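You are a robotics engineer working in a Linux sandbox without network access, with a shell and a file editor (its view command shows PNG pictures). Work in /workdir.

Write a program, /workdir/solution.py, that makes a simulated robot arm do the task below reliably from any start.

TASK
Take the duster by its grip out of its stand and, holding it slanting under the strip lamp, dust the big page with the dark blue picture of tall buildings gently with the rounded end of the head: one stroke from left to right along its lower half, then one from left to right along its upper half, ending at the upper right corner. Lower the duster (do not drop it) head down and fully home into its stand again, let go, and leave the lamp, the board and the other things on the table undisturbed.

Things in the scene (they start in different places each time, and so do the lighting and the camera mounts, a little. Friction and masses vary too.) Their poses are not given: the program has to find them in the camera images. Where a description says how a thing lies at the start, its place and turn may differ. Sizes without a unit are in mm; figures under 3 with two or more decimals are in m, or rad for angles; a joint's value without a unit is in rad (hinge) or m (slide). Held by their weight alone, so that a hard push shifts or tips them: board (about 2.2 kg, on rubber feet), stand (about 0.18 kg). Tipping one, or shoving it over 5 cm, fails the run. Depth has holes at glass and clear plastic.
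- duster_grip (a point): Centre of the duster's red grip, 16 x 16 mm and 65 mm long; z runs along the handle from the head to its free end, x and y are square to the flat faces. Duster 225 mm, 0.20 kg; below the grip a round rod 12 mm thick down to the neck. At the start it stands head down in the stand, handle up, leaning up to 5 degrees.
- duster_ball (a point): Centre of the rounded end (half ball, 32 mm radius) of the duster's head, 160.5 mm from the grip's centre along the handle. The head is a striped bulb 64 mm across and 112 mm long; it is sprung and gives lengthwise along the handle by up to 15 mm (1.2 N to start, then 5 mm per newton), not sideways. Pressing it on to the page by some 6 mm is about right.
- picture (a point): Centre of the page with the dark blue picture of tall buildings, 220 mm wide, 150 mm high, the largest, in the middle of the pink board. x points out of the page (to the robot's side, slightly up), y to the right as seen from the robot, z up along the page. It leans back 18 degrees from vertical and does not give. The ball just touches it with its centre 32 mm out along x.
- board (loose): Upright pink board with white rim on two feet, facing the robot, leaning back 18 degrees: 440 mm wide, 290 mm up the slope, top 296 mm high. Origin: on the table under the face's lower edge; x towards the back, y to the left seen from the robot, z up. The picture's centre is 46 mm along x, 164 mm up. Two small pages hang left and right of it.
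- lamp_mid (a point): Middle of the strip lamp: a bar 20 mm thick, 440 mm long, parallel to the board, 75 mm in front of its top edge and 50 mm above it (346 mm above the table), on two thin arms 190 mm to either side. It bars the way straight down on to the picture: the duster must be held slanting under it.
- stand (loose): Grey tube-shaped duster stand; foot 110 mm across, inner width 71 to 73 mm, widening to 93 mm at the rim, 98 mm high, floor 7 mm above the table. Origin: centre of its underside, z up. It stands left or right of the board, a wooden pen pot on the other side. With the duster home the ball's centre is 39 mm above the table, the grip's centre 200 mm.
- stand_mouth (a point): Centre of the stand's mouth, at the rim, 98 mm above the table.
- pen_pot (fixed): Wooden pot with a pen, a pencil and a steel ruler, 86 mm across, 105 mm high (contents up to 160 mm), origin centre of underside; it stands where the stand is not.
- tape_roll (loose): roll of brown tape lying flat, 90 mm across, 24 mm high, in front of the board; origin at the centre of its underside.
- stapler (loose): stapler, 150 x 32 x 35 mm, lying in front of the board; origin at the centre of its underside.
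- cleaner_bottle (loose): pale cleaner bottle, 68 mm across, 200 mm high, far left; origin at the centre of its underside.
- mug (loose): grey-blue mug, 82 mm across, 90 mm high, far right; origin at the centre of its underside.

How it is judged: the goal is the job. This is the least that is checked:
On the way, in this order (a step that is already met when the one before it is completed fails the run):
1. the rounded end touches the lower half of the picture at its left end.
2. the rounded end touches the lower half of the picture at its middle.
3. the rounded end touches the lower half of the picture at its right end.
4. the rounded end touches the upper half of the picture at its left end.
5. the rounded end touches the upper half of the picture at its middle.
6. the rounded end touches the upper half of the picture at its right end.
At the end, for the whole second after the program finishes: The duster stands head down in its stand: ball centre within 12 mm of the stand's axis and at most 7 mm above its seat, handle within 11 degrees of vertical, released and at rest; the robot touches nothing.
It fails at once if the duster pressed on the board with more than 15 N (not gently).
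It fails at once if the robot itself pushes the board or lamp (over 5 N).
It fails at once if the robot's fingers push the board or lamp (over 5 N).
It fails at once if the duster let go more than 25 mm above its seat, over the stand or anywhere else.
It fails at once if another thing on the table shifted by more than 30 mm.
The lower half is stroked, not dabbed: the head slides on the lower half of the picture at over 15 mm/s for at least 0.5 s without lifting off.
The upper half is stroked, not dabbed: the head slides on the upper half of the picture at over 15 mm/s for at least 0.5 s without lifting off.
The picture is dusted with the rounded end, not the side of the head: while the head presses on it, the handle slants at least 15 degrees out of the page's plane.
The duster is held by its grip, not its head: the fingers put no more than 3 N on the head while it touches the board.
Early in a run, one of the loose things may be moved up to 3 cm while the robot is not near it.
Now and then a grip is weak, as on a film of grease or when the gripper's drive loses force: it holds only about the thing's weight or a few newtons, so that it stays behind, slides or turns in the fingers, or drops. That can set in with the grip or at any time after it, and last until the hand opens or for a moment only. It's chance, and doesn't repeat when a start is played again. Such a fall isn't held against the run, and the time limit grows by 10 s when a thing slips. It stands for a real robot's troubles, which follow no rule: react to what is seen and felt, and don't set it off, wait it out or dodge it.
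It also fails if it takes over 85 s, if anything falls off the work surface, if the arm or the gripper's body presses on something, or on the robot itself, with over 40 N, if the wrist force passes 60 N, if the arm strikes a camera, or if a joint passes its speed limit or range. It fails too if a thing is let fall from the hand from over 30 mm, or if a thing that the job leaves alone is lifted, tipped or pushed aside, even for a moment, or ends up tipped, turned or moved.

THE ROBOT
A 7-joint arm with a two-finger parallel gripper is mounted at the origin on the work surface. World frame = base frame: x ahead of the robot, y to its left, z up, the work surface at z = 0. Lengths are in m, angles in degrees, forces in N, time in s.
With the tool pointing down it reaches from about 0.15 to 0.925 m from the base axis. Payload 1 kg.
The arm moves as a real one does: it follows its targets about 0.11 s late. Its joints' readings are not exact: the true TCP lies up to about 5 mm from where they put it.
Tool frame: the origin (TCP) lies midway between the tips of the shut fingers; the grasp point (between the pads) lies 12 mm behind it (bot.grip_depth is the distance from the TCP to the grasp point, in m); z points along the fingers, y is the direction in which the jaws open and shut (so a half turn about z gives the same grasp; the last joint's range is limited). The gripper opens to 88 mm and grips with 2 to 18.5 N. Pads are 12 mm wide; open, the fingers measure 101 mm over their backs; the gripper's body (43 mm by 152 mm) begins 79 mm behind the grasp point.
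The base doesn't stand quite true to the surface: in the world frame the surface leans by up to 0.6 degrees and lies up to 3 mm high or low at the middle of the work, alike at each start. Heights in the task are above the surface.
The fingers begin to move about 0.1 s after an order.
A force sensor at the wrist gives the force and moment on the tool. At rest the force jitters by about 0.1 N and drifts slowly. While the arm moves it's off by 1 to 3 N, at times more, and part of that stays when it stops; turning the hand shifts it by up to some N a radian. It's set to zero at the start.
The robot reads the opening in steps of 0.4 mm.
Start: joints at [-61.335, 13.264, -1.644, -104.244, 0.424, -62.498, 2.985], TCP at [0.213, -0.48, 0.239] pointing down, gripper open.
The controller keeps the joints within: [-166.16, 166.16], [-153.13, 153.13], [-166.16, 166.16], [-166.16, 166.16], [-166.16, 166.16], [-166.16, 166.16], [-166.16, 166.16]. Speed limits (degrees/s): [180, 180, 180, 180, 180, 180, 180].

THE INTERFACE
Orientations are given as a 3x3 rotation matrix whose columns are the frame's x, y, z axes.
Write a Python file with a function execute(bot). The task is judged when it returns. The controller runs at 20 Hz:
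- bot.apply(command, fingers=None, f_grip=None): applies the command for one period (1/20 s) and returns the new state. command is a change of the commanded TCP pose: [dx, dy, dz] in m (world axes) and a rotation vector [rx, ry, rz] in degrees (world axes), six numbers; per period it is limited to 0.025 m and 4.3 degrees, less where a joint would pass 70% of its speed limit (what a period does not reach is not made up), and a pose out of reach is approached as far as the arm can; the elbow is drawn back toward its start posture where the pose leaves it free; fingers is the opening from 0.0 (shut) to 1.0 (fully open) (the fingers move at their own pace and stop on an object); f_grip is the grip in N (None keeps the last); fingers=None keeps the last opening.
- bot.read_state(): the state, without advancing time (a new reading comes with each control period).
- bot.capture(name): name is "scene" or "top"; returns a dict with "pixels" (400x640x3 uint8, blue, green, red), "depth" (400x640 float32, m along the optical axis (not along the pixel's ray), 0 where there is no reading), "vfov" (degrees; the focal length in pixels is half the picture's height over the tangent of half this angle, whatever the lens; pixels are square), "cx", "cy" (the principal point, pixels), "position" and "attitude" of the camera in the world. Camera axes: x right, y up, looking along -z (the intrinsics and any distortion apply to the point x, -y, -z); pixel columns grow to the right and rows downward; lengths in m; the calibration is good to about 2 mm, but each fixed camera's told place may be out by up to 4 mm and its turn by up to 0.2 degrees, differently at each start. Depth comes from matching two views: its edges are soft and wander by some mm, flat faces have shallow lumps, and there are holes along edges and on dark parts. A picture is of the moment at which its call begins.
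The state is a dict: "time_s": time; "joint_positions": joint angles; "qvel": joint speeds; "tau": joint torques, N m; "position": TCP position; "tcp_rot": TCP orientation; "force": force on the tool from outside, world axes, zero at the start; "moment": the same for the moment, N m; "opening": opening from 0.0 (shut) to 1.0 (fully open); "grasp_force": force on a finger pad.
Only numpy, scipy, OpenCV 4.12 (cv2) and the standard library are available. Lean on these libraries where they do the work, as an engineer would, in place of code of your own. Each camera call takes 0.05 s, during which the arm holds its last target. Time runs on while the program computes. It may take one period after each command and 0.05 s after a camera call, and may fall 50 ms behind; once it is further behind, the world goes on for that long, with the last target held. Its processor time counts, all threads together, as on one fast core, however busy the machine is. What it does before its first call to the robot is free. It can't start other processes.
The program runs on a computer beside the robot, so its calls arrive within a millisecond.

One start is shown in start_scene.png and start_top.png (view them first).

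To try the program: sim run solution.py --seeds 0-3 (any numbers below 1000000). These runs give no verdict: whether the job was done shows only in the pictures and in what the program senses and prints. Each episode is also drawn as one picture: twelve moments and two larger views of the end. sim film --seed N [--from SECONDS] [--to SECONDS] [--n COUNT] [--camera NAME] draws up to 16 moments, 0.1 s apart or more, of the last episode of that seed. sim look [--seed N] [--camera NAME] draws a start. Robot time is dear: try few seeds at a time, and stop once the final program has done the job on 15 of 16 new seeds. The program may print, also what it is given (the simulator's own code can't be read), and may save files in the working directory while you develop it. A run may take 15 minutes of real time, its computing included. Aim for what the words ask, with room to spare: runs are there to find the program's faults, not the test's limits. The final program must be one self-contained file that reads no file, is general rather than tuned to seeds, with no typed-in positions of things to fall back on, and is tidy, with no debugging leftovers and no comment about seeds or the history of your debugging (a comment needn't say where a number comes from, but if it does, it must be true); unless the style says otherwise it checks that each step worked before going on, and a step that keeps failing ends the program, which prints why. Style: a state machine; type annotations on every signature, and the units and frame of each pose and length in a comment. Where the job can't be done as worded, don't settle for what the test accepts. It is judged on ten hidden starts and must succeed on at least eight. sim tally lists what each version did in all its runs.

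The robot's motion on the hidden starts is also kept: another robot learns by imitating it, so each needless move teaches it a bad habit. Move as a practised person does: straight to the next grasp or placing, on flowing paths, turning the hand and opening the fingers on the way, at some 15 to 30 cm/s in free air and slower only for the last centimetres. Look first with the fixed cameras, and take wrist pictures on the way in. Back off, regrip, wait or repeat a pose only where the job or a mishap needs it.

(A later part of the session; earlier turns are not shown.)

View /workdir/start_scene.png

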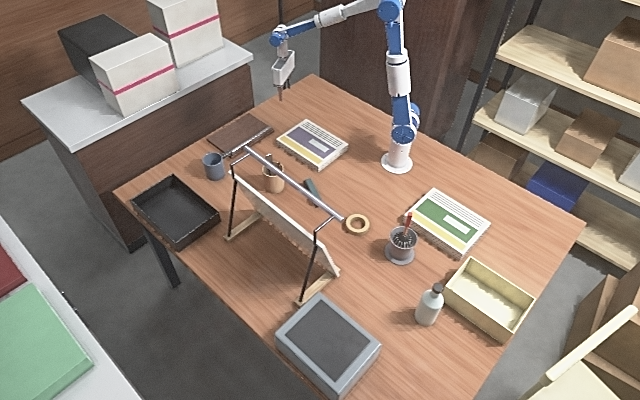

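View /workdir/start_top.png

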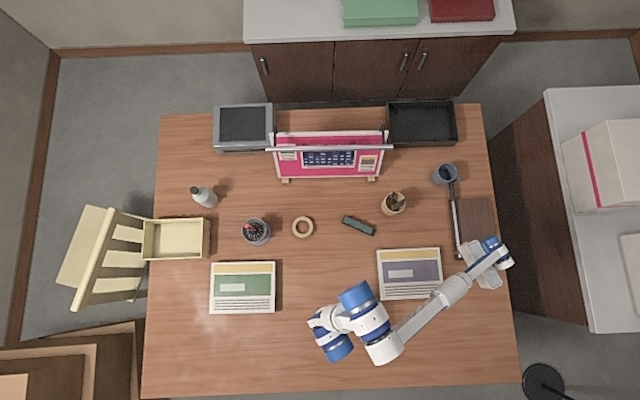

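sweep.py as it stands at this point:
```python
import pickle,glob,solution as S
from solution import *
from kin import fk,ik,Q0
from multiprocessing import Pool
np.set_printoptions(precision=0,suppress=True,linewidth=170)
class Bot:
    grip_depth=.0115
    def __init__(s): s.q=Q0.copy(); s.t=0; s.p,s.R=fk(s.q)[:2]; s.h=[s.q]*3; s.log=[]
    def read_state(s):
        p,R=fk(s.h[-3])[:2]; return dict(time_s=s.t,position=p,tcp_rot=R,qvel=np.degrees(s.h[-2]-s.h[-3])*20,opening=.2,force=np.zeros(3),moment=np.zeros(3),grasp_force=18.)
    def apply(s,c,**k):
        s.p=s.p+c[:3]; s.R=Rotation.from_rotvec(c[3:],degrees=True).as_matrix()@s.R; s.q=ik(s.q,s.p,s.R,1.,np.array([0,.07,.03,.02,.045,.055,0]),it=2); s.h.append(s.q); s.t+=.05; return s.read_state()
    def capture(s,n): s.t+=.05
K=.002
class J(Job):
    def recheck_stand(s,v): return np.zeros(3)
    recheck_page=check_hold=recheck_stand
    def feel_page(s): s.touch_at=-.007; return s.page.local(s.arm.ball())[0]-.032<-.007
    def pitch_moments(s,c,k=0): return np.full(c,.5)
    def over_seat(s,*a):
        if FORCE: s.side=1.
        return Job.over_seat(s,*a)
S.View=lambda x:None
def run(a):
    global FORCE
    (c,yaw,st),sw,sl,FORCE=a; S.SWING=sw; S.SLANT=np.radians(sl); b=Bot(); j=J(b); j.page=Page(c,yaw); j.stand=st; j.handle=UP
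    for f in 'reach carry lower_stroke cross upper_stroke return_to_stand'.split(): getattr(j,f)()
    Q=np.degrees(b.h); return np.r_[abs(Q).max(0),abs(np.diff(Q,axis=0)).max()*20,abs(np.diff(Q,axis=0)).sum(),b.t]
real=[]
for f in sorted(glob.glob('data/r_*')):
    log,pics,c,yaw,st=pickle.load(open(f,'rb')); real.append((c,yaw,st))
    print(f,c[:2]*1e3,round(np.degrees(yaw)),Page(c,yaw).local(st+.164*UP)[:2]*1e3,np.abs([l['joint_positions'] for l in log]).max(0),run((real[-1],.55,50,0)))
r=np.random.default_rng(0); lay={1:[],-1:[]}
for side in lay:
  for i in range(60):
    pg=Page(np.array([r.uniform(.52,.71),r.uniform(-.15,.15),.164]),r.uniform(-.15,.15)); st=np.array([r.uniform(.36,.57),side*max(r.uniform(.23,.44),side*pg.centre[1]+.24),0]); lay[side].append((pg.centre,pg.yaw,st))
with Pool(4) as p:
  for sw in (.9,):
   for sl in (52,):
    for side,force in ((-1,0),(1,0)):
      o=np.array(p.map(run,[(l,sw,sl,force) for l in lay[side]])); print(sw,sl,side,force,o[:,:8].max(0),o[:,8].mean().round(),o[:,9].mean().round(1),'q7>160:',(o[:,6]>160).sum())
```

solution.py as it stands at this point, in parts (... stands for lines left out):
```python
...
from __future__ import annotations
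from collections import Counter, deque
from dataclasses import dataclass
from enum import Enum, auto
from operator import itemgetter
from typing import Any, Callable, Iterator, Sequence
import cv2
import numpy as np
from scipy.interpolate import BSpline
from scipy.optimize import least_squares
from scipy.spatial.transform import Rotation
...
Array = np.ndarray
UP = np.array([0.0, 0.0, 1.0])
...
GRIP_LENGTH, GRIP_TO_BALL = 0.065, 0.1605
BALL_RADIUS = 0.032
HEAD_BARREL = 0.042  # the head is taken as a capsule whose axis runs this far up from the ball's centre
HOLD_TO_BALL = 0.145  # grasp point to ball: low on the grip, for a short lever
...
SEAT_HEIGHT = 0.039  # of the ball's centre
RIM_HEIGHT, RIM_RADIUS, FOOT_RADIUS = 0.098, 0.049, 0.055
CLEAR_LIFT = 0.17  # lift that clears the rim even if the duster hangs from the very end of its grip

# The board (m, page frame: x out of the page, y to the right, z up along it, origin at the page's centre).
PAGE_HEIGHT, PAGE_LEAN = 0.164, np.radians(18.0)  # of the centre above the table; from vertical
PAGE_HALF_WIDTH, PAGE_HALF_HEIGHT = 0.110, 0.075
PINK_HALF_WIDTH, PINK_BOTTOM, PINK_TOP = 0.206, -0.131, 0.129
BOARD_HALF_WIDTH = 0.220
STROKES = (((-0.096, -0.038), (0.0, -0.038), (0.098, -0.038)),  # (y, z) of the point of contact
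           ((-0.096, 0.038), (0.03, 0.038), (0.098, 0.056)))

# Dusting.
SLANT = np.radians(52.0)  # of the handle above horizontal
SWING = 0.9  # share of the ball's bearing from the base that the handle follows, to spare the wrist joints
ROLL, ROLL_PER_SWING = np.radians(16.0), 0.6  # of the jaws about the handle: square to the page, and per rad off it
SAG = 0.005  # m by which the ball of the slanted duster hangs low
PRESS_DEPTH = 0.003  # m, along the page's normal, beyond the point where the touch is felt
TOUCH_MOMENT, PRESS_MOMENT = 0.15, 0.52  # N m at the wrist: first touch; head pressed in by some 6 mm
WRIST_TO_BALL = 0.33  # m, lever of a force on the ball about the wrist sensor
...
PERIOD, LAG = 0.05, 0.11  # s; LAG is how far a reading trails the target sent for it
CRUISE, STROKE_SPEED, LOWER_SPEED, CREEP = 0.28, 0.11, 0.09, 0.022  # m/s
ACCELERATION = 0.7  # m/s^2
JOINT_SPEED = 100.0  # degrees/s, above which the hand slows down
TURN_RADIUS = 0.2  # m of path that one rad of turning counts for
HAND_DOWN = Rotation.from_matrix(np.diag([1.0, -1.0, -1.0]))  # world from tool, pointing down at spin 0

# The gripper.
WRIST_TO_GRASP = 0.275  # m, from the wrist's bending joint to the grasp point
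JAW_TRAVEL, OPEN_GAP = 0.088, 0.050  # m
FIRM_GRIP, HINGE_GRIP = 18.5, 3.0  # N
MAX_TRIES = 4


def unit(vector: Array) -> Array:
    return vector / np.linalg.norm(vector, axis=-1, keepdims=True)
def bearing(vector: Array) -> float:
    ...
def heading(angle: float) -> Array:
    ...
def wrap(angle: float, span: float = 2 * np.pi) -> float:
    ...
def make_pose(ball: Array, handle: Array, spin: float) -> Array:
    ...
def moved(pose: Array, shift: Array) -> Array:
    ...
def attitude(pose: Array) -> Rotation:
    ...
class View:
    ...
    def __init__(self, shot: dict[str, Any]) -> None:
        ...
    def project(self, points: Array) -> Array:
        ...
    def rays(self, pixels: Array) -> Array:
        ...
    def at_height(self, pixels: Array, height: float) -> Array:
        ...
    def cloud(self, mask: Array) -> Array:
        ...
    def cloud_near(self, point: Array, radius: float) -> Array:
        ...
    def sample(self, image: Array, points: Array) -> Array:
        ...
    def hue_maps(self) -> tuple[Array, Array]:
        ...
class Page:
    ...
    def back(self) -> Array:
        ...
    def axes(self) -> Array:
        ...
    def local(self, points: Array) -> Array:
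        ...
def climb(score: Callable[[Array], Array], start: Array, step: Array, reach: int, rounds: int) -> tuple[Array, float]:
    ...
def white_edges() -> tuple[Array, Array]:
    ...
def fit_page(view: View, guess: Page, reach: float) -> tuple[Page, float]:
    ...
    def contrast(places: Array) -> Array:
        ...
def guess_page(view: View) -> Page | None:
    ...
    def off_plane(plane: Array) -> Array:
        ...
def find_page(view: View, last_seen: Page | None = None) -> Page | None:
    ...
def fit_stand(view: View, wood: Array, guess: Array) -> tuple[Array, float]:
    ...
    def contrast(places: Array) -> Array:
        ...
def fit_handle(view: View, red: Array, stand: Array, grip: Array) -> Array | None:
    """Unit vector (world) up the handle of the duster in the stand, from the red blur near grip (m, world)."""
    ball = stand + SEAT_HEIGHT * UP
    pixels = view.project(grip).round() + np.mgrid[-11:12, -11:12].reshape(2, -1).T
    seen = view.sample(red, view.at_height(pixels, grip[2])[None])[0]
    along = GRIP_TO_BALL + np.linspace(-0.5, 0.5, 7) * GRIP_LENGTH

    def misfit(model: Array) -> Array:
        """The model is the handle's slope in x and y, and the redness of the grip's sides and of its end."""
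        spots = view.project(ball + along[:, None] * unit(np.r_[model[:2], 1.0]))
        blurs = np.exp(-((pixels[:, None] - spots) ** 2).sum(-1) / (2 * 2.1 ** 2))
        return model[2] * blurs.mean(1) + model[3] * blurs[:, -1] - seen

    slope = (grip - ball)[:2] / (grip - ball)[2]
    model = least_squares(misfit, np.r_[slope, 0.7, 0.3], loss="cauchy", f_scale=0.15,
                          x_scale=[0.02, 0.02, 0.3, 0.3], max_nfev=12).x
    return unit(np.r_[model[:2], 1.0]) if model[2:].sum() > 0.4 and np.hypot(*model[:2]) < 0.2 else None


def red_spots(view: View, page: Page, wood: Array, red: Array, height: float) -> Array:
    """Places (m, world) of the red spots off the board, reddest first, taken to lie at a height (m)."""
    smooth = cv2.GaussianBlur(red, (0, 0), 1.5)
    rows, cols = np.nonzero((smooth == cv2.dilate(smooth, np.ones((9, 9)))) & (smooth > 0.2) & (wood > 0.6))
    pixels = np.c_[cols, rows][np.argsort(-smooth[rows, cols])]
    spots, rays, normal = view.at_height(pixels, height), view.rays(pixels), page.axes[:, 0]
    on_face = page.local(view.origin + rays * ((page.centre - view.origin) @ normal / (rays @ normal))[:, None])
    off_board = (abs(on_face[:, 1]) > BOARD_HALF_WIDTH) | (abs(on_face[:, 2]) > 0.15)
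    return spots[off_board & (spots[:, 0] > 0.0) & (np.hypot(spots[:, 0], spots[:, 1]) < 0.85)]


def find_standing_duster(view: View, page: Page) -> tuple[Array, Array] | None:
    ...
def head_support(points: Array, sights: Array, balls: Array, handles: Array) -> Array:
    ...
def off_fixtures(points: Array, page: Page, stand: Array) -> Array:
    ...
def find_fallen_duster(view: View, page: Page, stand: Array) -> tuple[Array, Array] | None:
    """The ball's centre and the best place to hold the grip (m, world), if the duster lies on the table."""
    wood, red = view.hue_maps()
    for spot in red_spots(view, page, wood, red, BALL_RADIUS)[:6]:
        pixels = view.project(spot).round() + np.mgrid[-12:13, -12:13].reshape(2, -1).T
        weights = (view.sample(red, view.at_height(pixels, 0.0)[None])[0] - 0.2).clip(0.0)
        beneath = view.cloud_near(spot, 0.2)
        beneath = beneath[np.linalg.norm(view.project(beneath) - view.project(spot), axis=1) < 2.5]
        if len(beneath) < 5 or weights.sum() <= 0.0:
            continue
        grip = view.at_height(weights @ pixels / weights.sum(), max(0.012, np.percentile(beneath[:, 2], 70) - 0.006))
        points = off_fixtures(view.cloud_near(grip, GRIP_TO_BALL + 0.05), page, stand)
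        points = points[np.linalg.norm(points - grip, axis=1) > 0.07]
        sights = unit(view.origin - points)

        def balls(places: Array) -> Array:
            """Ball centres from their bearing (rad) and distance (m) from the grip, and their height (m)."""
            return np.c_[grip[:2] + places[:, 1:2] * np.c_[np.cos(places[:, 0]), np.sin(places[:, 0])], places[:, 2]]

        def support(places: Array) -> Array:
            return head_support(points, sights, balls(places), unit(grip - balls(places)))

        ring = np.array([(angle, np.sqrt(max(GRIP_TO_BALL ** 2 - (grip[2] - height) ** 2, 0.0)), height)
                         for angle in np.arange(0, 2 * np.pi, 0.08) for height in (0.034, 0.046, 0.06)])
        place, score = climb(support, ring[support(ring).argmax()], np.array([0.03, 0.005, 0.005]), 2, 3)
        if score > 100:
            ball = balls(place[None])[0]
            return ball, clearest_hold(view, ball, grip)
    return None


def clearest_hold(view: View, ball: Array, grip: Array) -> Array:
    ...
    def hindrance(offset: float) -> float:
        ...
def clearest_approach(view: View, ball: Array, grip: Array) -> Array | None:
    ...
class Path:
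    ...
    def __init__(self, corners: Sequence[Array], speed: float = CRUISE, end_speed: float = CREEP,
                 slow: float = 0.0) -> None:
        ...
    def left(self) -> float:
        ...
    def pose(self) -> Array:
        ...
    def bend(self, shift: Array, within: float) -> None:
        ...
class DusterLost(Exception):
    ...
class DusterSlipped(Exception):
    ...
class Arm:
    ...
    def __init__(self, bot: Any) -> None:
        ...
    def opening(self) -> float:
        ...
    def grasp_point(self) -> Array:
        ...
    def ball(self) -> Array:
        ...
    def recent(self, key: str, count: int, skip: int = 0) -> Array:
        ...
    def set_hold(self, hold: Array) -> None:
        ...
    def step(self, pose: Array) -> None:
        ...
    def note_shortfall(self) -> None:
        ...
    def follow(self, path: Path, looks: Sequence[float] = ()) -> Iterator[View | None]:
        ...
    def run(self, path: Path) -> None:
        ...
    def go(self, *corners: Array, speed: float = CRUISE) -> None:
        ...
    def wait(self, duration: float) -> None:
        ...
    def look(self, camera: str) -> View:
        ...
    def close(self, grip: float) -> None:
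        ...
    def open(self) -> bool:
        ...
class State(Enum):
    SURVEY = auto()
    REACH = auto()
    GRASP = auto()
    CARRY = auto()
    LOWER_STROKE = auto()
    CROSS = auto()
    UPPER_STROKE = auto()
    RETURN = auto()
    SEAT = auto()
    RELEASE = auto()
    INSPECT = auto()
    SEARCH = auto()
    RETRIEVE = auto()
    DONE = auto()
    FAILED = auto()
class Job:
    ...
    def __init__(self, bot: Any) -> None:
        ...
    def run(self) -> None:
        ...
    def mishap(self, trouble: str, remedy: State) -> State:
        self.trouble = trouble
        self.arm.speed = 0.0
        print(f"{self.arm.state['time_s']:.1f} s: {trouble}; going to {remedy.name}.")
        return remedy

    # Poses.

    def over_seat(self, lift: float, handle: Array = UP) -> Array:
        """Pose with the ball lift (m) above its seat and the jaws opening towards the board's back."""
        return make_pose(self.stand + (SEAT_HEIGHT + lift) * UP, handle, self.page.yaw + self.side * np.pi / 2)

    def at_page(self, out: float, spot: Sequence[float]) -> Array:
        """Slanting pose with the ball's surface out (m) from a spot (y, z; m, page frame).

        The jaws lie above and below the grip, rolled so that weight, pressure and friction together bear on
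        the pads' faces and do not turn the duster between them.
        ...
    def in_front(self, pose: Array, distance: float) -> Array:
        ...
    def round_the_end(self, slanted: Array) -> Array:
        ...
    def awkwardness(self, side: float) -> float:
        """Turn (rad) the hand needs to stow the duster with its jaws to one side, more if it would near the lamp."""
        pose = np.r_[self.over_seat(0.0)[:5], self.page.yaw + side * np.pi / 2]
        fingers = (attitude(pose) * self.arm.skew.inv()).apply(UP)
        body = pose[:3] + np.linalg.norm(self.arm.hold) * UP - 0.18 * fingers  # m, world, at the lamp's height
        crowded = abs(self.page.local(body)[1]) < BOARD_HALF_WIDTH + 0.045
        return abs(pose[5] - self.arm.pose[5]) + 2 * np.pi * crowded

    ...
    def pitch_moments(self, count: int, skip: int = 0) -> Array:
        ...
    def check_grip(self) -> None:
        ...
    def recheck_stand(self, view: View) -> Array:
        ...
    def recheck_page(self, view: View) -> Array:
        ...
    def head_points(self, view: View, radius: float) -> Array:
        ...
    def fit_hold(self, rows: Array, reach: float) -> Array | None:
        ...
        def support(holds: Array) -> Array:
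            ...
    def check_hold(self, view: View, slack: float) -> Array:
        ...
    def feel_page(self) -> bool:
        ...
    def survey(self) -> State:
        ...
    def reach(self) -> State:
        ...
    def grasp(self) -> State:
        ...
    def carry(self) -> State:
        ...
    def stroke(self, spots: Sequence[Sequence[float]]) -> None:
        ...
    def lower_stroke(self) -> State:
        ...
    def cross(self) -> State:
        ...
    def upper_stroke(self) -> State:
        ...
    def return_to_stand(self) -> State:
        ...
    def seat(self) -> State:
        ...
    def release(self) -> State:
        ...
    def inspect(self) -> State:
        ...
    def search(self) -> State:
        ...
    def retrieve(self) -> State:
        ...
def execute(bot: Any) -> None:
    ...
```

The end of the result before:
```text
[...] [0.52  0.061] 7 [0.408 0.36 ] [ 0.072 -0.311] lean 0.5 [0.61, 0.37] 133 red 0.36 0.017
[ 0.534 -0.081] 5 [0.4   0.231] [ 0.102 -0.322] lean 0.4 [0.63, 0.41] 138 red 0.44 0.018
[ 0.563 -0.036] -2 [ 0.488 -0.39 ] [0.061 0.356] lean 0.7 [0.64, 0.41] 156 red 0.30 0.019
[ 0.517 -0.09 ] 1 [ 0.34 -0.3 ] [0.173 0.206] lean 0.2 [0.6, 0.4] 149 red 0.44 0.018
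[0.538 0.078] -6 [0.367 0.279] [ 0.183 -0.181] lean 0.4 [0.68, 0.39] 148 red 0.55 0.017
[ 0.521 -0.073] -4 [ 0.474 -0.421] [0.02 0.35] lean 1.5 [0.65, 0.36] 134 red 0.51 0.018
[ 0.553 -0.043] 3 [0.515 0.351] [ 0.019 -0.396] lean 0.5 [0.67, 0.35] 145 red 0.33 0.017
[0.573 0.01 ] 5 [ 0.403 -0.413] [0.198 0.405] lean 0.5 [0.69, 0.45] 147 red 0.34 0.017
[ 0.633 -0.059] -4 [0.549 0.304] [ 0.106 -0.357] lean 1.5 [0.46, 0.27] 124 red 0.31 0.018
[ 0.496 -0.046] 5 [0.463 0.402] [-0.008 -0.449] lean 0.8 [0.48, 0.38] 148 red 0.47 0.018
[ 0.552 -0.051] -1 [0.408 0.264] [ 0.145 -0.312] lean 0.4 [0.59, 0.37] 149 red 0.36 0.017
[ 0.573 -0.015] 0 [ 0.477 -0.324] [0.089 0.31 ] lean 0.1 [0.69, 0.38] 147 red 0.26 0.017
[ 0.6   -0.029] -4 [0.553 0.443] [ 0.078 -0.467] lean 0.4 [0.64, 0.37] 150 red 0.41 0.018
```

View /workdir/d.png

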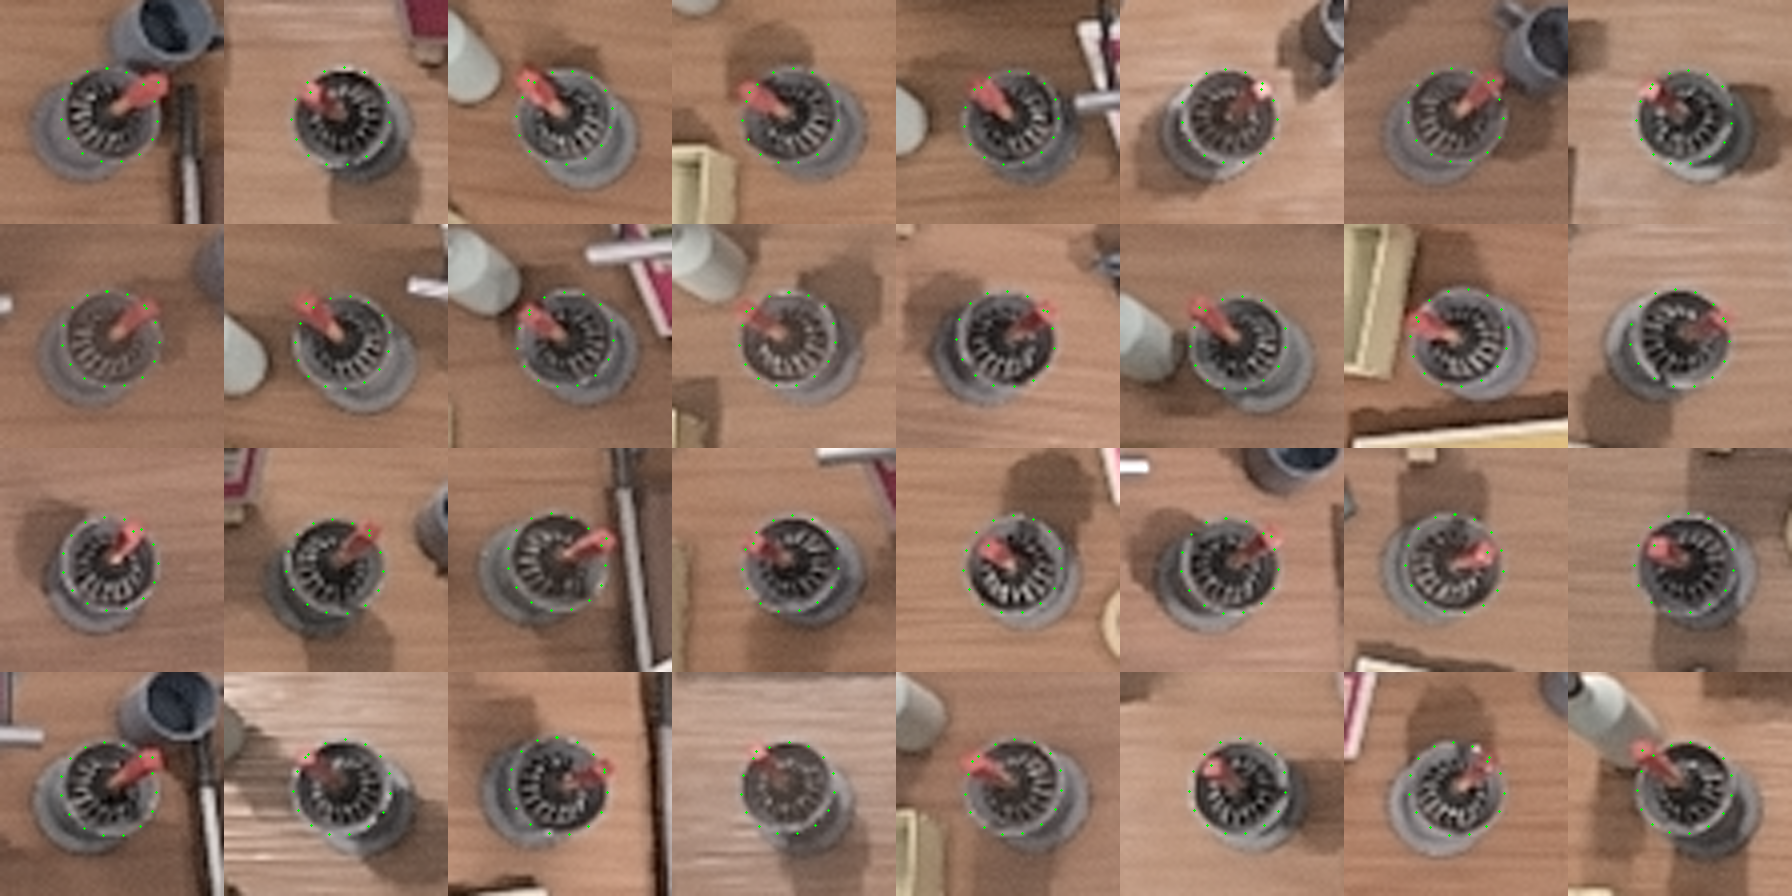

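```bash
cd /workdir; python3 - <<'E'
s=open('solution.py').read()
def rep(a,b):
    global s
    assert s.count(a)==1,a
    s=s.replace(a,b)
rep("(smooth > 0.2)","(smooth > 0.1)")
rep("model[2:].sum() > 0.4","model[2:].sum() > 0.2")
rep('''        weights = (view.sample(red, view.at_height(pixels, 0.0)[None])[0] - 0.2).clip(0.0)
''','''        redness = view.sample(red, view.at_height(pixels, 0.0)[None])[0]
        weights = (redness - 0.35 * redness.max()).clip(0.0)
''')
rep("if len(beneath) < 5 or weights.sum() <= 0.0:","if len(beneath) < 5:")
open('solution.py','w').write(s)
E
cat > clr.py <<'E'
src=open('sweep.py').read(); exec(src[:src.index('S.View=')])
from scipy.spatial import cKDTree
V=View; S.View=lambda x:None; FORCE=0
def run(f):
    v=V(pickle.load(open(f,'rb'))); pg=find_page(v); st,h=find_standing_duster(v,pg); assert find_fallen_duster(v,pg,st) is None
    P=v.cloud(v.depth>0); L=pg.local(P); E=np.c_[pg.back,-pg.axes[:,1],UP]; Q=(P-pg.centre)@E
    P=P[(P[:,2]>.06)&(P[:,2]<.21)&(P[:,0]>.27)&(P[:,0]<.8)&(P[:,1]>-.5)&(np.linalg.norm((P-st)[:,:2],axis=1)>.07)&~((Q[:,0]>-.11)&(abs(Q[:,1])<.25))]
    T=cKDTree(P); P=P[T.query(P,8)[0][:,-1]<.011]; T=cKDTree(P); pot=P[np.sign((P-pg.centre)@E[:,1])!=np.sign((st-pg.centre)@E[:,1])]; pot=(pot-pg.centre)@E; pot=pot[abs(pot[:,1]).argmin()]
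    res=[]
    for d in ((0,0),(-.03,0),(0,.03),(0,-.03)):
        p2=Page(pg.centre+[*d,0],pg.yaw); b=Bot(); j=J(b); j.page=p2; j.stand=st; j.handle=h; m=[]
        for n in 'reach carry lower_stroke cross upper_stroke return_to_stand'.split():
            k=len(b.h); getattr(j,n)()
            for q in b.h[k::2]:
                p,R=fk(q)[:2]; pts=[((0,0,z),.015) for z in(0,-.03,-.06)]+[((0,y,z),.025) for y in(-.058,0,.058) for z in(-.11,-.14)]+[((0,0,-.2),.04),((0,0,-.287),.08)]
                if n!='reach': pts+=[((0,0,z),r) for z,r in((.03,.008),(.06,.012),(.09,.032),(.1335,.032))]
                X=p+np.array([x for x,_ in pts])@R.T; r=np.array([x for _,x in pts]); Q=(X-p2.centre)@E; L=p2.local(X)
                lamp=np.min(np.sqrt((Q[:,0]+.032)**2+(Q[:,2]-.182)**2+(abs(Q[:,1])-.22).clip(0)**2)-r-.01)
                brd=np.min(np.sqrt(L[:,0].clip(0)**2+(abs(L[:,1])-.22).clip(0)**2+(L[:,2]-.14).clip(0)**2)-r) if n=='reach' or abs(L[-1,1])>.125 else 1
                m.append([lamp,brd,(T.query(X)[0]-r).min()])
        Q=np.degrees(b.h); res.append(np.r_[-np.min(m,0)*1e3,abs(Q).max(0)[[3,6]],abs(np.diff(Q,axis=0)).max()*20])
    return np.r_[np.max(res,0)*[-1,-1,-1,1,1,1],pot[:2]*1e3,pg.centre[:2]*1e3]
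with Pool(4) as p: o=np.array(p.map(run,sorted(glob.glob('data/st/*'))))
print('lamp board things q4 q7 qvel | pot edge u lat | page'); print(o); print(o.min(0),o.max(0))
E
OMP_NUM_THREADS=1 OPENBLAS_NUM_THREADS=1 python3 clr.py
```

```text
lamp board things q4 q7 qvel | pot edge u lat | page
[[  22.  100.   56.  140.  118.   74.  174.  252.  633.  -40.]
 [   8.   46.  156.  145.   62.   67. -146. -339.  542.   49.]
 [  26.  104.   78.  137.   69.   66.  -63. -359.  652.   14.]
 [  25.  103.   61.  142.   65.   62. -169. -456.  586.   45.]
 [  17.   37.   77.  146.   73.   60.  -55. -277.  544.  -25.]
 [  24.   92.  112.  143.  125.   81.  224.  252.  561.   23.]
 [  25.   77.   74.  138.  135.   75. -177.  230.  656.  -28.]
 [  23.  106.  137.  143.   77.   62. -196. -194.  590.  -71.]
 [  23.   84.  114.  147.  115.   82.  300.  251.  492.   31.]
 [  26.   67.   70.  141.   62.   69.   18. -387.  584.   57.]
 [  14.   24.   65.  145.   67.   64.   41. -334.  546.   42.]
 [  24.  103.   73.  146.   67.   65. -115. -303.  541.  -43.]
 [  22.   97.  131.  136.  129.   75.   81.  266.  689.  -63.]
 [  24.  106.   50.  135.   81.   61. -326. -257.  684.  -31.]
 [  26.  125.   59.  141.   67.   59. -108. -304.  603.   -8.]
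 [  22.   91.  143.  144.  115.   90.  -27.  288.  573.  -85.]
 [  25.   80.   95.  143.  127.   75. -147.  208.  545.  133.]
 [  14.   53.   95.  139.  122.   76.  109.  251.  656.  -39.]
 [  23.  124.  125.  143.  117.   76.  194.  252.  589.  -33.]
 [  24.   41.  100.  147.   68.   68. -140. -406.  520.   61.]
 [  19.   67.  170.  147.   81.   69.  -77. -314.  534.  -81.]
 [  23.   76.   85.  144.  119.   75.  178.  256.  563.  -36.]
 [  20.   73.  251.  146.  110.   83.  250.  292.  517.  -90.]
 [  26.   85.  180.  145.   57.   87.   21. -385.  538.   78.]
 [  23.   68.   49.  146.  115.   79.  250.  305.  521.  -73.]
 [  22.   96.  116.  146.   75.   64. -140. -366.  553.  -43.]
 [  22.  126.  162.  144.  116.   78.  226.  250.  573.   10.]
 [  25.   94.  124.  139.   75.   65. -123. -242.  633.  -59.]
 [  20.  102.   70.  149.   75.   76. -106. -271.  496.  -46.]
 [  24.   90.  176.  146.   73.   66.   14. -319.  552.  -51.]
 [  24.   45.  137.  143.  120.   76.  202.  250.  573.  -15.]
 [  25.  107.   45.  141.   70.   65.  -49. -376.  600.  -29.]]
[   8.   24.   45.  135.   57.   59. -326. -456.  492.  -90.] [ 26. 126. 251. 149. 135.  90. 300. 305. 689. 133.]
```

```bash
cd /workdir; python3 - <<'E'
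s=open('solution.py').read()
def rep(a,b):
    global s
    assert s.count(a)==1,a
    s=s.replace(a,b)
rep('''    def over_seat(self, lift: float, handle: Array = UP) -> Array:
        """Pose with the ball lift (m) above its seat and the jaws opening towards the board's back."""
        return make_pose(self.stand + (SEAT_HEIGHT + lift) * UP, handle, self.page.yaw + self.side * np.pi / 2)
''','''    def spin_at_stand(self, side: float) -> float:
        """Spin (rad) with the jaws opening towards the board, turned as far as keeps the hand's body off the lamp."""
        turns = np.radians([0, -15, 15, -30, 30, -45, 45, -60, 60, -75, 75])
        offset = self.stand - self.page.centre
        along_body = np.linspace(-BODY_HALF_LENGTH, BODY_HALF_LENGTH, 9)[:, None]
        behind = offset @ self.page.back + along_body * np.cos(turns)  # m, from the page's centre
        left = -offset @ self.page.axes[:, 1] + along_body * np.sin(turns)
        room = np.hypot((-LAMP_AHEAD - behind).clip(0.0), (abs(left) - BOARD_HALF_WIDTH).clip(0.0)).min(0)
        return self.page.yaw + side * np.pi / 2 + turns[np.argmax(room > min(0.08, room.max() - 0.003))]

    def over_seat(self, lift: float, handle: Array = UP) -> Array:
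        """Pose with the ball lift (m) above its seat."""
        return make_pose(self.stand + (SEAT_HEIGHT + lift) * UP, handle, self.spin_at_stand(self.side))
''')
rep("self.page.yaw + side * np.pi / 2]","self.spin_at_stand(side)]")
rep("BOARD_HALF_WIDTH = 0.220\n","BOARD_HALF_WIDTH = 0.220  # and half the lamp's length\nLAMP_AHEAD = 0.032  # of the page's centre, measured level\n")
rep("JAW_TRAVEL, OPEN_GAP =","BODY_HALF_LENGTH = 0.076  # m, along the jaws' travel\nJAW_TRAVEL, OPEN_GAP =")
open('solution.py','w').write(s)
c=open('clr.py').read()
c=c.replace("m.append([lamp,brd,(T.query(X)[0]-r).min()])","m.append([lamp,brd,(T.query(X)[0]-r).min()])\n                if lamp<.018 or brd<.03: bad.add((n,d,round(np.degrees(j.spin_at_stand(0)-pg.yaw)),*(p2.local(st+.164*UP)[:2]*1e3).round().tolist()))").replace("    res=[]","    res=[];bad=set()").replace("    return np.r_[np.max","    if bad: print(bad)\n    return np.r_[np.max").replace("print(o); ","")
open('clr.py','w').write(c)
E
OMP_NUM_THREADS=1 OPENBLAS_NUM_THREADS=1 python3 clr.py
```

```text
{('carry', (0, 0.03), 15, 48.0, -273.0), ('reach', (0, 0.03), 15, 48.0, -273.0)}
{('reach', (0, 0.03), 0, -24.0, -297.0)}
lamp board things q4 q7 qvel | pot edge u lat | page
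[  14.   24.   45.  135.   57.   59. -326. -456.  492.  -90.] [ 26. 126. 251. 149. 135. 126. 300. 305. 689. 133.]
```

```bash
cd /workdir; python3 mk.py "{'45_29':('carry',.3,2.0,99),'53_27':('cross',.6,2.0,.5),'45_-39':('upper_stroke',1.5,'drop',.2),'45_-30':('return_to_stand',1.0,'drop',.2),'57_27':('carry',.15,'drop',.5)}";  sim run dev.py --seeds 3-7 | grep -v drawn
```

```bash
cd /workdir; sed -n '/^class State/,$p' solution.py; awk 'length>120{print FILENAME": "FNR}' solution.py
```

```text
seed 3: ran (50.6 s)
  peaks (forces smoothed over 0.04 s; joint_speed as a share of its limit): {'wrist_N': 5.71, 'joint_speed': 0.4}
  printed:
    11.8 s: the head did not stay on the page; going to INSPECT.
    12.1 s: the duster is not in the hand; going to SEARCH.
    The page is dusted and the duster is back in its stand.
    key 45_-39 fault ('upper_stroke', 1.5, 'drop', 0.2) lean 0.7 | page@grasp [21. -8.  0.] | gap 20.7 | hold [8. 4. 1.] | touch -5.0 | hold [6. 4. 1.] | touch -4.4 | hold [-18.   0.  21.] | seat [ 0.4 -1.2 -7.3] | gap 16.2 | hold [7. 1. 1.] | touch -4.8 | hold [4. 4. 3.] | touch -5.1 | hold [3. 6. 0.] | seat [ 0.3 -1.1 -1.9] | clear lamp 0.030 inspect board 0.061 retrieve qmax [ 61.  50.  33. 142.  27.  98. 115.]
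seed 4: ran (33.31 s, 0.06 s of it while the program computed)
  peaks (forces smoothed over 0.04 s; joint_speed as a share of its limit): {'wrist_N': 3.56, 'joint_speed': 0.47}
  printed:
    13.9 s: the duster is not in the hand; going to SEARCH.
    The page is dusted and the duster is back in its stand.
    key 45_-30 fault ('return_to_stand', 1.0, 'drop', 0.2) lean 0.4 | page@grasp [17. -8.  0.] | gap 16.2 | hold [ 6. 10. -3.] | touch -8.1 | hold [ 7. 11.  0.] | touch -8.6 | hold [ 4. 10.  0.] | hold [12.  4.  8.] | seat [-0.9 -1.6 -3.8] | clear lamp 0.028 return_to_stand board 0.062 release qmax [ 61.  28.  30. 139.  16.  75. 125.]
seed 5: ran (30.6 s)
  peaks (forces smoothed over 0.04 s; joint_speed as a share of its limit): {'wrist_N': 4.16, 'joint_speed': 0.34}
  printed:
    5.5 s: the grip has gone weak; going to INSPECT.
    The page is dusted and the duster is back in its stand.
    key 45_29 fault ('carry', 0.3, 2.0, 99) lean 0.7 | page@grasp [-26.  12.   0.] | gap 18.8 | seat [0.6 0.  0.5] | gap 15.8 | hold [-6. -6. -3.] | touch -8.1 | hold [ 12. -10.  -6.] | touch -9.5 | hold [15. -8. -3.] | seat [  1.9 -11.2  -5. ] | clear lamp 0.029 upper_stroke board 0.103 carry qmax [ 61.  22.  26. 138.  23.  78.  73.]
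seed 6: ran (41.38 s, 0.08 s of it while the program computed)
  peaks (forces smoothed over 0.04 s; joint_speed as a share of its limit): {'wrist_N': 3.87, 'joint_speed': 0.55}
  printed:
    10.9 s: the grip has gone weak; going to INSPECT.
    The page is dusted and the duster is back in its stand.
    key 53_27 fault ('cross', 0.6, 2.0, 0.5) lean 0.1 | page@grasp [24. -3.  0.] | gap 19.6 | hold [ 0. -8.  1.] | touch -8.9 | hold [ 1. -7. -3.] | hold [-41.   1.  -7.] | seat [ 0.7  1.2 -0.4] | gap 16.6 | hold [-3. -7.  1.] | touch -8.3 | hold [-4. -3. -1.] | touch -8.9 | hold [-1. -1. -1.] | seat [ 0.4  0.2 -3.2] | clear lamp 0.029 return_to_stand board 0.057 inspect qmax [ 61.  28.  26. 129.  20.  86. 137.]
seed 7: ran (29.5 s)
  peaks (forces smoothed over 0.04 s; joint_speed as a share of its limit): {'wrist_N': 3.46, 'joint_speed': 0.37}
  printed:
    5.6 s: the grip has gone weak; going to INSPECT.
    6.2 s: the duster is not in the hand; going to SEARCH.
    The page is dusted and the duster is back in its stand.
    key 57_27 fault ('carry', 0.15, 'drop', 0.5) lean 0.9 | page@grasp [-14.  -7.   0.] | gap 21.1 | gap 21.1 | hold [-6. -7. -6.] | touch -7.1 | hold [ 3. -6. -1.] | touch -7.4 | hold [-1. -7.  1.] | seat [ 0.6  0.  -2.6] | clear lamp 0.027 upper_stroke board 0.100 return_to_stand qmax [ 61.  30.  29. 142.  28.  83.  77.]
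5 run
```

```text
class State(Enum):
    SURVEY = auto()
    REACH = auto()
    GRASP = auto()
    CARRY = auto()
    LOWER_STROKE = auto()
    CROSS = auto()
    UPPER_STROKE = auto()
    RETURN = auto()
    SEAT = auto()
    RELEASE = auto()
    INSPECT = auto()
    SEARCH = auto()
    RETRIEVE = auto()
    DONE = auto()
    FAILED = auto()


class Job:
    """The state machine. Each state's method does one step, checks it and names the next state."""

    page: Page
    stand: Array  # its origin, m, world
    handle: Array  # unit vector up the handle of the duster in the stand, world
    fallen: tuple[Array, Array, Array]  # of a fallen duster (m, world): ball, where to hold it, way to the wrist

    def __init__(self, bot: Any) -> None:
        self.arm = Arm(bot)
        self.dusted = False
        self.slipped = False  # since the duster was last taken from the stand
        self.trouble = ""  # the latest thing that went wrong
        self.side = 1.0  # of the stand: 1 left of the board, -1 right of it
        self.touch_at = 0.0  # m, page frame x at which the hand felt the page
        self.free_moment = 0.0  # N m, pitch moment with the head off the page
        self.offset: Array | None = None  # of the ball from its proper place as last seen, m, tool axes
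        self.aim_off = 0.0  # m, page frame y, to make up for that offset
        self.misses = 0  # searches in a row that did not find the duster

    def run(self) -> None:
        steps: dict[State, Callable[[], State]] = {
            State.SURVEY: self.survey, State.REACH: self.reach, State.GRASP: self.grasp, State.CARRY: self.carry,
            State.LOWER_STROKE: self.lower_stroke, State.CROSS: self.cross, State.UPPER_STROKE: self.upper_stroke,
            State.RETURN: self.return_to_stand, State.SEAT: self.seat, State.RELEASE: self.release,
            State.INSPECT: self.inspect, State.SEARCH: self.search, State.RETRIEVE: self.retrieve}
        state, tries = State.SURVEY, Counter()
        while state is not State.DONE:
            tries[state] += 1
            if state is State.FAILED or tries[state] > MAX_TRIES * (2 if state is State.SEARCH else 1):
                print(f"Giving up: {self.trouble}.")
                return
            try:
                state = steps[state]()
            except DusterLost:
                state = self.mishap("the duster is not in the hand", State.SEARCH)
            except DusterSlipped as slip:
                state = self.mishap(str(slip), State.INSPECT)
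        print("The page is dusted and the duster is back in its stand.")

    def mishap(self, trouble: str, remedy: State) -> State:
        self.trouble = trouble
        self.arm.speed = 0.0
        print(f"{self.arm.state['time_s']:.1f} s: {trouble}; going to {remedy.name}.")
        return remedy

    # Poses.

    def spin_at_stand(self, side: float) -> float:
        """Spin (rad) with the jaws opening towards the board, turned as far as keeps the hand's body off the lamp."""
        turns = np.radians([0, -15, 15, -30, 30, -45, 45, -60, 60, -75, 75])
        offset = self.stand - self.page.centre
        along_body = np.linspace(-BODY_HALF_LENGTH, BODY_HALF_LENGTH, 9)[:, None]
        behind = offset @ self.page.back + along_body * np.cos(turns)  # m, from the page's centre
        left = -offset @ self.page.axes[:, 1] + along_body * np.sin(turns)
        room = np.hypot((-LAMP_AHEAD - behind).clip(0.0), (abs(left) - BOARD_HALF_WIDTH).clip(0.0)).min(0)
        return self.page.yaw + side * np.pi / 2 + turns[np.argmax(room > min(0.08, room.max() - 0.003))]

    def over_seat(self, lift: float, handle: Array = UP) -> Array:
        """Pose with the ball lift (m) above its seat."""
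        return make_pose(self.stand + (SEAT_HEIGHT + lift) * UP, handle, self.spin_at_stand(self.side))

    def at_page(self, out: float, spot: Sequence[float]) -> Array:
        """Slanting pose with the ball's surface out (m) from a spot (y, z; m, page frame).

        The jaws lie above and below the grip, rolled so that weight, pressure and friction together bear on
        the pads' faces and do not turn the duster between them.
        """
        ball = self.page.centre + self.page.axes @ [BALL_RADIUS + out, spot[0] + self.aim_off, spot[1] + SAG]
        aim = self.page.yaw + SWING * (bearing(ball) - self.page.yaw)
        roll = ROLL + ROLL_PER_SWING * (aim - self.page.yaw)
        return make_pose(ball, UP * np.sin(SLANT) - heading(aim) * np.cos(SLANT), aim + self.side * np.pi / 2 - roll)

    def in_front(self, pose: Array, distance: float) -> Array:
        """The pose, drawn back if need be to lie a distance (m) in front of the page's centre."""
        return moved(pose, -self.page.back * max(0.0, (pose[:3] - self.page.centre) @ self.page.back + distance))

    def round_the_end(self, slanted: Array) -> Array:
        """Corner pose on the way between the stand and a slanted pose, clear of the board's and lamp's ends."""
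        corner = self.in_front(self.over_seat(CLEAR_LIFT - 0.01), 0.12)
        towards = slanted - corner
        return corner + towards * [0.15, 0.15, 0.0, 0.35, 0.35, 0.35]

    def awkwardness(self, side: float) -> float:
        """Turn (rad) the hand needs to stow the duster with its jaws to one side, more if it would near the lamp."""
        pose = np.r_[self.over_seat(0.0)[:5], self.spin_at_stand(side)]
        fingers = (attitude(pose) * self.arm.skew.inv()).apply(UP)
        body = pose[:3] + np.linalg.norm(self.arm.hold) * UP - 0.18 * fingers  # m, world, at the lamp's height
        crowded = abs(self.page.local(body)[1]) < BOARD_HALF_WIDTH + 0.045
        return abs(pose[5] - self.arm.pose[5]) + 2 * np.pi * crowded

    # Senses.

    def pitch_moments(self, count: int, skip: int = 0) -> Array:
        """Recent wrist moments (N m) about the hand's level axis; the page's push on the ball adds to them."""
        level_axes = unit(np.cross(UP, self.arm.recent("tcp_rot", count, skip)[:, :, 2]))
        return (level_axes * self.arm.recent("moment", count, skip)).sum(1)

    def check_grip(self) -> None:
        if self.arm.recent("grasp_force", 3).max() < 0.5 * FIRM_GRIP:
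            raise DusterSlipped("the grip has gone weak")

    def recheck_stand(self, view: View) -> Array:
        """Follow the stand if it has been moved; its shift (m, world)."""
        stand, contrast = fit_stand(view, view.hue_maps()[0], self.stand)
        shift = (stand - self.stand) * (contrast > 0.23 and np.linalg.norm(stand - self.stand) > 0.008)
        self.stand = self.stand + shift
        return shift

    def recheck_page(self, view: View) -> Array:
        """Follow the board if it has been moved; its shift (m, world)."""
        page = find_page(view, self.page)
        shift, self.page = page.centre - self.page.centre, page
        return shift

    def head_points(self, view: View, radius: float) -> Array:
        """Rows of a point (m, from the grasp point) and its sight line, in tool axes, around the held head."""
        middle = self.arm.ball() - 0.02 * self.arm.state["tcp_rot"][:, 2]
        points = off_fixtures(view.cloud_near(middle, radius), self.page, self.stand)
        tool = self.arm.state["tcp_rot"]
        return np.c_[(points - self.arm.grasp_point()) @ tool, unit(view.origin - points) @ tool]

    def fit_hold(self, rows: Array, reach: float) -> Array | None:
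        """The hold (m, tool axes) that the head's points show, within reach (m) of the one assumed."""
        rows = rows.astype(np.float32)

        def support(holds: Array) -> Array:
            holds = holds.astype(np.float32)
            possible = np.linalg.norm(holds, axis=1) > HOLD_TO_BALL - 0.04
            return head_support(rows[:, :3], rows[:, 3:], holds, -unit(holds)) * possible

        hold, score = climb(support, self.arm.hold, np.full(3, 0.011), round(reach / 0.011), 4)
        return hold if score > 45 else None

    def check_hold(self, view: View, slack: float) -> Array:
        """See that the ball has shifted in the hand by less than slack (m); the change of aim (m, world)."""
        hold = self.fit_hold(self.head_points(view, 0.09), 0.033)
        if hold is None:
            raise DusterSlipped("the head is not where the hand should hold it")
        tool, right = self.arm.state["tcp_rot"], self.page.axes[:, 1]
        offset = hold - self.arm.hold + SAG * UP @ tool
        if np.linalg.norm(offset if self.offset is None else offset - self.offset) > slack:
            raise DusterSlipped("the duster has shifted in the hand")
        change = -tool @ offset @ right - self.aim_off
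        self.offset, self.aim_off = offset, self.aim_off + change
        return change * right

    def feel_page(self) -> bool:
        """Whether the head has just met the page; if so, note where."""
        self.free_moment = float(np.median(self.pitch_moments(6, 2)))
        push = (self.arm.recent("force", 2).mean(0) - np.median(self.arm.recent("force", 6, 2), 0)) @ self.page.axes[:, 0]
        if self.pitch_moments(1)[0] - self.free_moment < TOUCH_MOMENT and push < 3.5:
            return False
        self.touch_at = self.page.local(self.arm.ball())[0] - BALL_RADIUS
        return True

    # States.

    def survey(self) -> State:
        view = self.arm.look("top")
        page = find_page(view)
        found = None if page is None else find_standing_duster(view, page)
        if found is None:
            return self.mishap(f"the {'board' if page is None else 'duster'} is not to be seen", State.SURVEY)
        self.page, (self.stand, self.handle) = page, found
        return State.REACH

    def reach(self) -> State:
        """Bring the open fingers down around the grip."""
        arm = self.arm
        arm.gap = OPEN_GAP
        self.side = -np.sign(self.page.local(self.stand)[1])
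        above = self.over_seat(0.125, self.handle)
        corners = [arm.pose, above, self.over_seat(0.05, self.handle), self.over_seat(0.0, self.handle)]
        if self.page.local(arm.pose[:3])[1] * self.side > -BOARD_HALF_WIDTH:
            towards = np.sign(self.page.local(arm.pose[:3])[1]) == self.side
            corners[1:1] = [self.in_front(moved(arm.pose + share * (above - arm.pose), 0.01 * UP), 0.2)
                            for share in ((0.4, 0.85) if towards else (0.75,))]
        path = Path(corners)
        for view in arm.follow(path, looks=(0.26, 0.13)):
            if view:
                path.bend(self.recheck_stand(view), max(path.left - 0.075, 0.03))
            if path.left < 0.08 and arm.recent("force", 2)[:, 2].min() - np.median(arm.recent("force", 10)[:, 2]) > 3.0:
                return self.mishap("the fingers came down on the grip", State.SEARCH)
        return State.GRASP

    def grasp(self) -> State:
        arm = self.arm
        arm.close(FIRM_GRIP)
        self.recheck_page(arm.look("top"))
        arm.wait(PERIOD)
        if not 0.013 < arm.opening < 0.025:
            arm.open()
            return self.mishap("the jaws did not shut on the grip", State.SEARCH)
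        if arm.state["grasp_force"] < 0.5 * FIRM_GRIP:
            arm.open()
            return self.mishap("the grip is weak", State.GRASP)
        arm.holding = True
        self.slipped, self.offset, self.aim_off = False, None, 0.0
        return State.CARRY

    def carry(self) -> State:
        """Lift the duster out, slant it on the way and bring the head on to the page's lower left."""
        arm, spot = self.arm, STROKES[0][0]
        gate = self.at_page(0.12, spot)
        path = Path([arm.pose, moved(arm.pose, 0.10 * UP), moved(arm.pose, CLEAR_LIFT * UP), self.round_the_end(gate),
                     gate, self.at_page(0.05, spot), self.at_page(-0.03, spot)], slow=0.028)
        for view in arm.follow(path, looks=(0.135, 0.075)):
            self.check_grip()
            if view:
                shift = self.recheck_page(view)
                if self.offset is None:
                    shift += self.check_hold(view, 0.022)
                path.bend(shift, max(0.6 * (path.left - 0.03), 0.02))
            if path.left < 0.075 and self.feel_page():
                return State.LOWER_STROKE
        raise DusterSlipped("the head did not meet the page")

    def stroke(self, spots: Sequence[Sequence[float]]) -> None:
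        """Slide the head through the spots (y, z; m, page frame), keeping its pressure even."""
        arm, depth = self.arm, self.touch_at - PRESS_DEPTH
        set_in = (spots[0][0] + 0.01, spots[0][1])
        path = Path([arm.pose, *(self.at_page(depth, spot) for spot in (set_in, *spots[1:]))], STROKE_SPEED)
        free_force = np.median(arm.recent("force", 6, 3), 0)
        trim = 0.0  # m, out of the page
        for _ in arm.follow(path):
            self.check_grip()
            if np.linalg.norm(arm.state["force"] - free_force) > 9.0:
                raise DusterSlipped("the head pressed too hard")
            if path.done > 0.025:
                pressure = self.pitch_moments(2) - self.free_moment
                change = 0.03 * (pressure[-1] - PRESS_MOMENT) * PERIOD
                trim += change
                if pressure.max() < TOUCH_MOMENT or abs(trim) > 0.012:
                    raise DusterSlipped("the head did not stay on the page")
                path.poses[:, :3] += change * self.page.axes[:, 0]

    def lower_stroke(self) -> State:
        self.stroke(STROKES[0])
        return State.CROSS

    def cross(self) -> State:
        """Hop from the lower right to the upper left without touching the page."""
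        arm, end, spot = self.arm, STROKES[0][-1], STROKES[1][0]
        hop = self.touch_at + 0.04
        path = Path([arm.pose, self.at_page(hop, end), self.at_page(hop, spot),
                     self.at_page(self.touch_at + 0.012, spot), self.at_page(self.touch_at - 0.015, spot)], slow=0.018)
        for view in arm.follow(path, looks=(path.left - 0.06,)):
            self.check_grip()
            if view:
                path.bend(self.check_hold(view, 0.02), 0.08)
                self.recheck_stand(view)
            if path.left < 0.035 and self.feel_page():
                return State.UPPER_STROKE
        raise DusterSlipped("the head did not meet the page")

    def upper_stroke(self) -> State:
        self.stroke(STROKES[1])
        return State.RETURN

    def return_to_stand(self) -> State:
        """Leave the page, set the duster upright on the way and bring it over the stand."""
        arm, end = self.arm, STROKES[1][-1]
        gate = self.at_page(0.13, (end[0], end[1] - 0.04))
        path = Path([arm.pose, self.at_page(0.04, end), gate, self.round_the_end(gate),
                     self.over_seat(CLEAR_LIFT), self.over_seat(0.12), self.over_seat(0.10)], end_speed=LOWER_SPEED)
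        for view in arm.follow(path, looks=(path.left - 0.055,)):
            if view:
                self.check_hold(view, 0.016)
                askew = self.offset[0]  # m, along the pads, the one way the duster can turn
                askew -= np.clip(askew, -0.006, 0.006)  # what is beyond the camera's own error
                path.bend(-askew * attitude(path.poses[-1]).apply([1.0, 0.0, 0.0]), 0.1)
                self.dusted = True
        return State.SEAT

    def seat(self) -> State:
        """Lower the head, giving way to the stand's funnel, until the floor bears it."""
        arm = self.arm
        free_moment = np.median(arm.recent("moment", 4), 0)
        overtravel = 0.04  # m below the seat, for a duster that has slid up in the hand
        path = Path([arm.pose, moved(arm.pose, (SEAT_HEIGHT - overtravel - arm.pose[2]) * UP)], LOWER_SPEED,
                    slow=overtravel + 0.002)
        for _ in arm.follow(path):
            sideways = np.cross(UP, arm.state["moment"] - free_moment) / WRIST_TO_BALL  # N on the ball
            size = np.linalg.norm(sideways)
            path.poses[:, :3] += sideways / (size + 1e-9) * np.clip(0.04 * (size - 0.2), 0.0, 0.04) * PERIOD
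            hanging = np.median(arm.recent("force", 9, 3)[:, 2])
            if arm.recent("force", 2)[:, 2].min() - hanging > 1.3:
                arm.wait(0.15)
                if arm.recent("force", 3)[:, 2].mean() - hanging < 1.1:
                    continue
                if arm.ball()[2] < RIM_HEIGHT - 0.005 and np.linalg.norm((arm.ball() - self.stand)[:2]) < 0.025:
                    return State.RELEASE
                break
        arm.go(moved(arm.pose, (SEAT_HEIGHT + CLEAR_LIFT - arm.pose[2]) * UP))
        raise DusterSlipped("the head did not reach its seat")

    def release(self) -> State:
        """Let go and rise clear of the handle."""
        arm = self.arm
        if not arm.open():
            return self.mishap("the jaws did not open", State.RELEASE)
        arm.set_hold(HOLD_TO_BALL * UP)
        arm.go(moved(arm.pose, (SEAT_HEIGHT + 0.085 - arm.pose[2]) * UP))
        return State.SEARCH if self.slipped else State.DONE

    def inspect(self) -> State:
        """After a slip: hang the duster in the open, see how it sits, and bring it over the stand."""
        arm, self.slipped = self.arm, True
        arm.set_hold(HOLD_TO_BALL * UP)
        upright = self.in_front(np.r_[arm.pose[:2], SEAT_HEIGHT + CLEAR_LIFT, 0.0, 0.0, arm.pose[5]], 0.19)
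        if arm.ball()[2] < RIM_HEIGHT + BALL_RADIUS and np.linalg.norm((arm.ball() - self.stand)[:2]) < RIM_RADIUS:
            arm.wait(0.6)  # the head is still in the stand: take fresh readings at rest and put it straight back
            return State.SEAT
        if not np.allclose(arm.pose, upright, atol=0.005):
            arm.go(self.in_front(moved(arm.pose, 0.02 * UP), 0.12), upright)
        arm.wait(0.15)
        top = arm.look("top")
        rows = np.vstack([self.head_points(view, 0.15) for view in (top, arm.look("scene"))])
        self.recheck_stand(top)
        hold = self.fit_hold(rows, 0.088)
        if hold is not None:
            arm.set_hold(hold)
        self.side = min((1.0, -1.0), key=self.awkwardness)
        above = self.over_seat(CLEAR_LIFT)
        arm.run(Path([arm.pose, self.in_front(above, 0.17), above, self.over_seat(0.12), self.over_seat(0.10)],
                     end_speed=LOWER_SPEED))
        return State.SEAT

    def search(self) -> State:
        """Take the empty hand out of the top camera's way and find the duster."""
        arm = self.arm
        arm.holding, arm.gap = False, OPEN_GAP
        arm.set_hold(HOLD_TO_BALL * UP)
        height = SEAT_HEIGHT + 0.13  # m, of the pose: the fingers pass over the duster in its stand
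        aside = bearing(arm.pose) + (-0.8, 1.6, -0.8)[self.misses % 3]
        lookout = make_pose(0.33 * heading(aside) + height * UP, UP, aside + wrap(arm.pose[5] - bearing(arm.pose)))
        risen = moved(arm.pose, max(0.0, height - arm.pose[2]) * UP)
        arm.go((arm.pose + risen) / 2, risen, self.in_front(risen, 0.2), self.in_front(lookout, 0.2))
        arm.wait(0.15)
        view = arm.look("top")
        self.recheck_page(view)
        standing = find_standing_duster(view, self.page)
        if standing is not None:
            self.misses, (self.stand, self.handle) = 0, standing
            return State.DONE if self.dusted else State.REACH
        self.recheck_stand(view)
        fallen = find_fallen_duster(view, self.page, self.stand)
        if fallen is None:
            self.misses += 1
            return self.mishap("the duster is not to be seen", State.SEARCH)
        wrist = clearest_approach(view, *fallen)
        if wrist is None:
            return self.mishap("the duster lies where the hand cannot get at it", State.FAILED)
        self.misses, self.fallen = 0, (*fallen, wrist)
        return State.RETRIEVE

    def retrieve(self) -> State:
        """Pick the fallen duster up across its grip, then ease the grip until it hangs head down."""
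        arm, (ball, grip, wrist) = self.arm, self.fallen
        spin = bearing(grip) + wrap(bearing(ball - grip) - bearing(grip), np.pi)
        target = np.r_[grip[:2], max(grip[2] + 0.002, arm.bot.grip_depth + 0.002)]
        low = make_pose(target - HOLD_TO_BALL * wrist, wrist, spin)
        arm.gap = 0.038
        high = moved(low, (arm.pose[2] - low[2]) / wrist[2] * wrist)
        arm.run(Path([arm.pose, self.in_front(high, 0.2), moved(low, 0.16 * wrist), moved(low, 0.08 * wrist)],
                     end_speed=LOWER_SPEED))
        for _ in arm.follow(Path([arm.pose, low], LOWER_SPEED, slow=0.015)):
            if np.linalg.norm(arm.state["force"] - np.median(arm.recent("force", 10, 2), 0)) > 4.0:
                arm.go(moved(arm.pose, (0.002 + LAG * arm.speed) * wrist))
                break
        arm.close(FIRM_GRIP)
        risen = moved(low, 0.14 * wrist)
        if not 0.011 < arm.opening < 0.025:
            arm.open()
            arm.go(risen, self.in_front(risen, 0.2))
            return self.mishap("the jaws did not shut on the fallen duster", State.SEARCH)
        arm.holding = True
        room = 0.2 + max(0.0, (ball - grip) @ self.page.back - 0.06)  # m, for the head as it swings
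        clear = np.r_[grip[0], np.clip(grip[1], -0.2, 0.2), SEAT_HEIGHT + CLEAR_LIFT, 0.0, 0.0, spin]
        arm.go(risen, self.in_front(risen, room + 0.04), self.in_front(clear, room), speed=0.2)
        for force in np.geomspace(FIRM_GRIP, HINGE_GRIP, 30):
            arm.grip = float(force)
            arm.wait(PERIOD)
        arm.wait(0.4)
        arm.close(FIRM_GRIP)
        return State.INSPECT


def execute(bot: Any) -> None:
    Job(bot).run()
solution.py: 747
```

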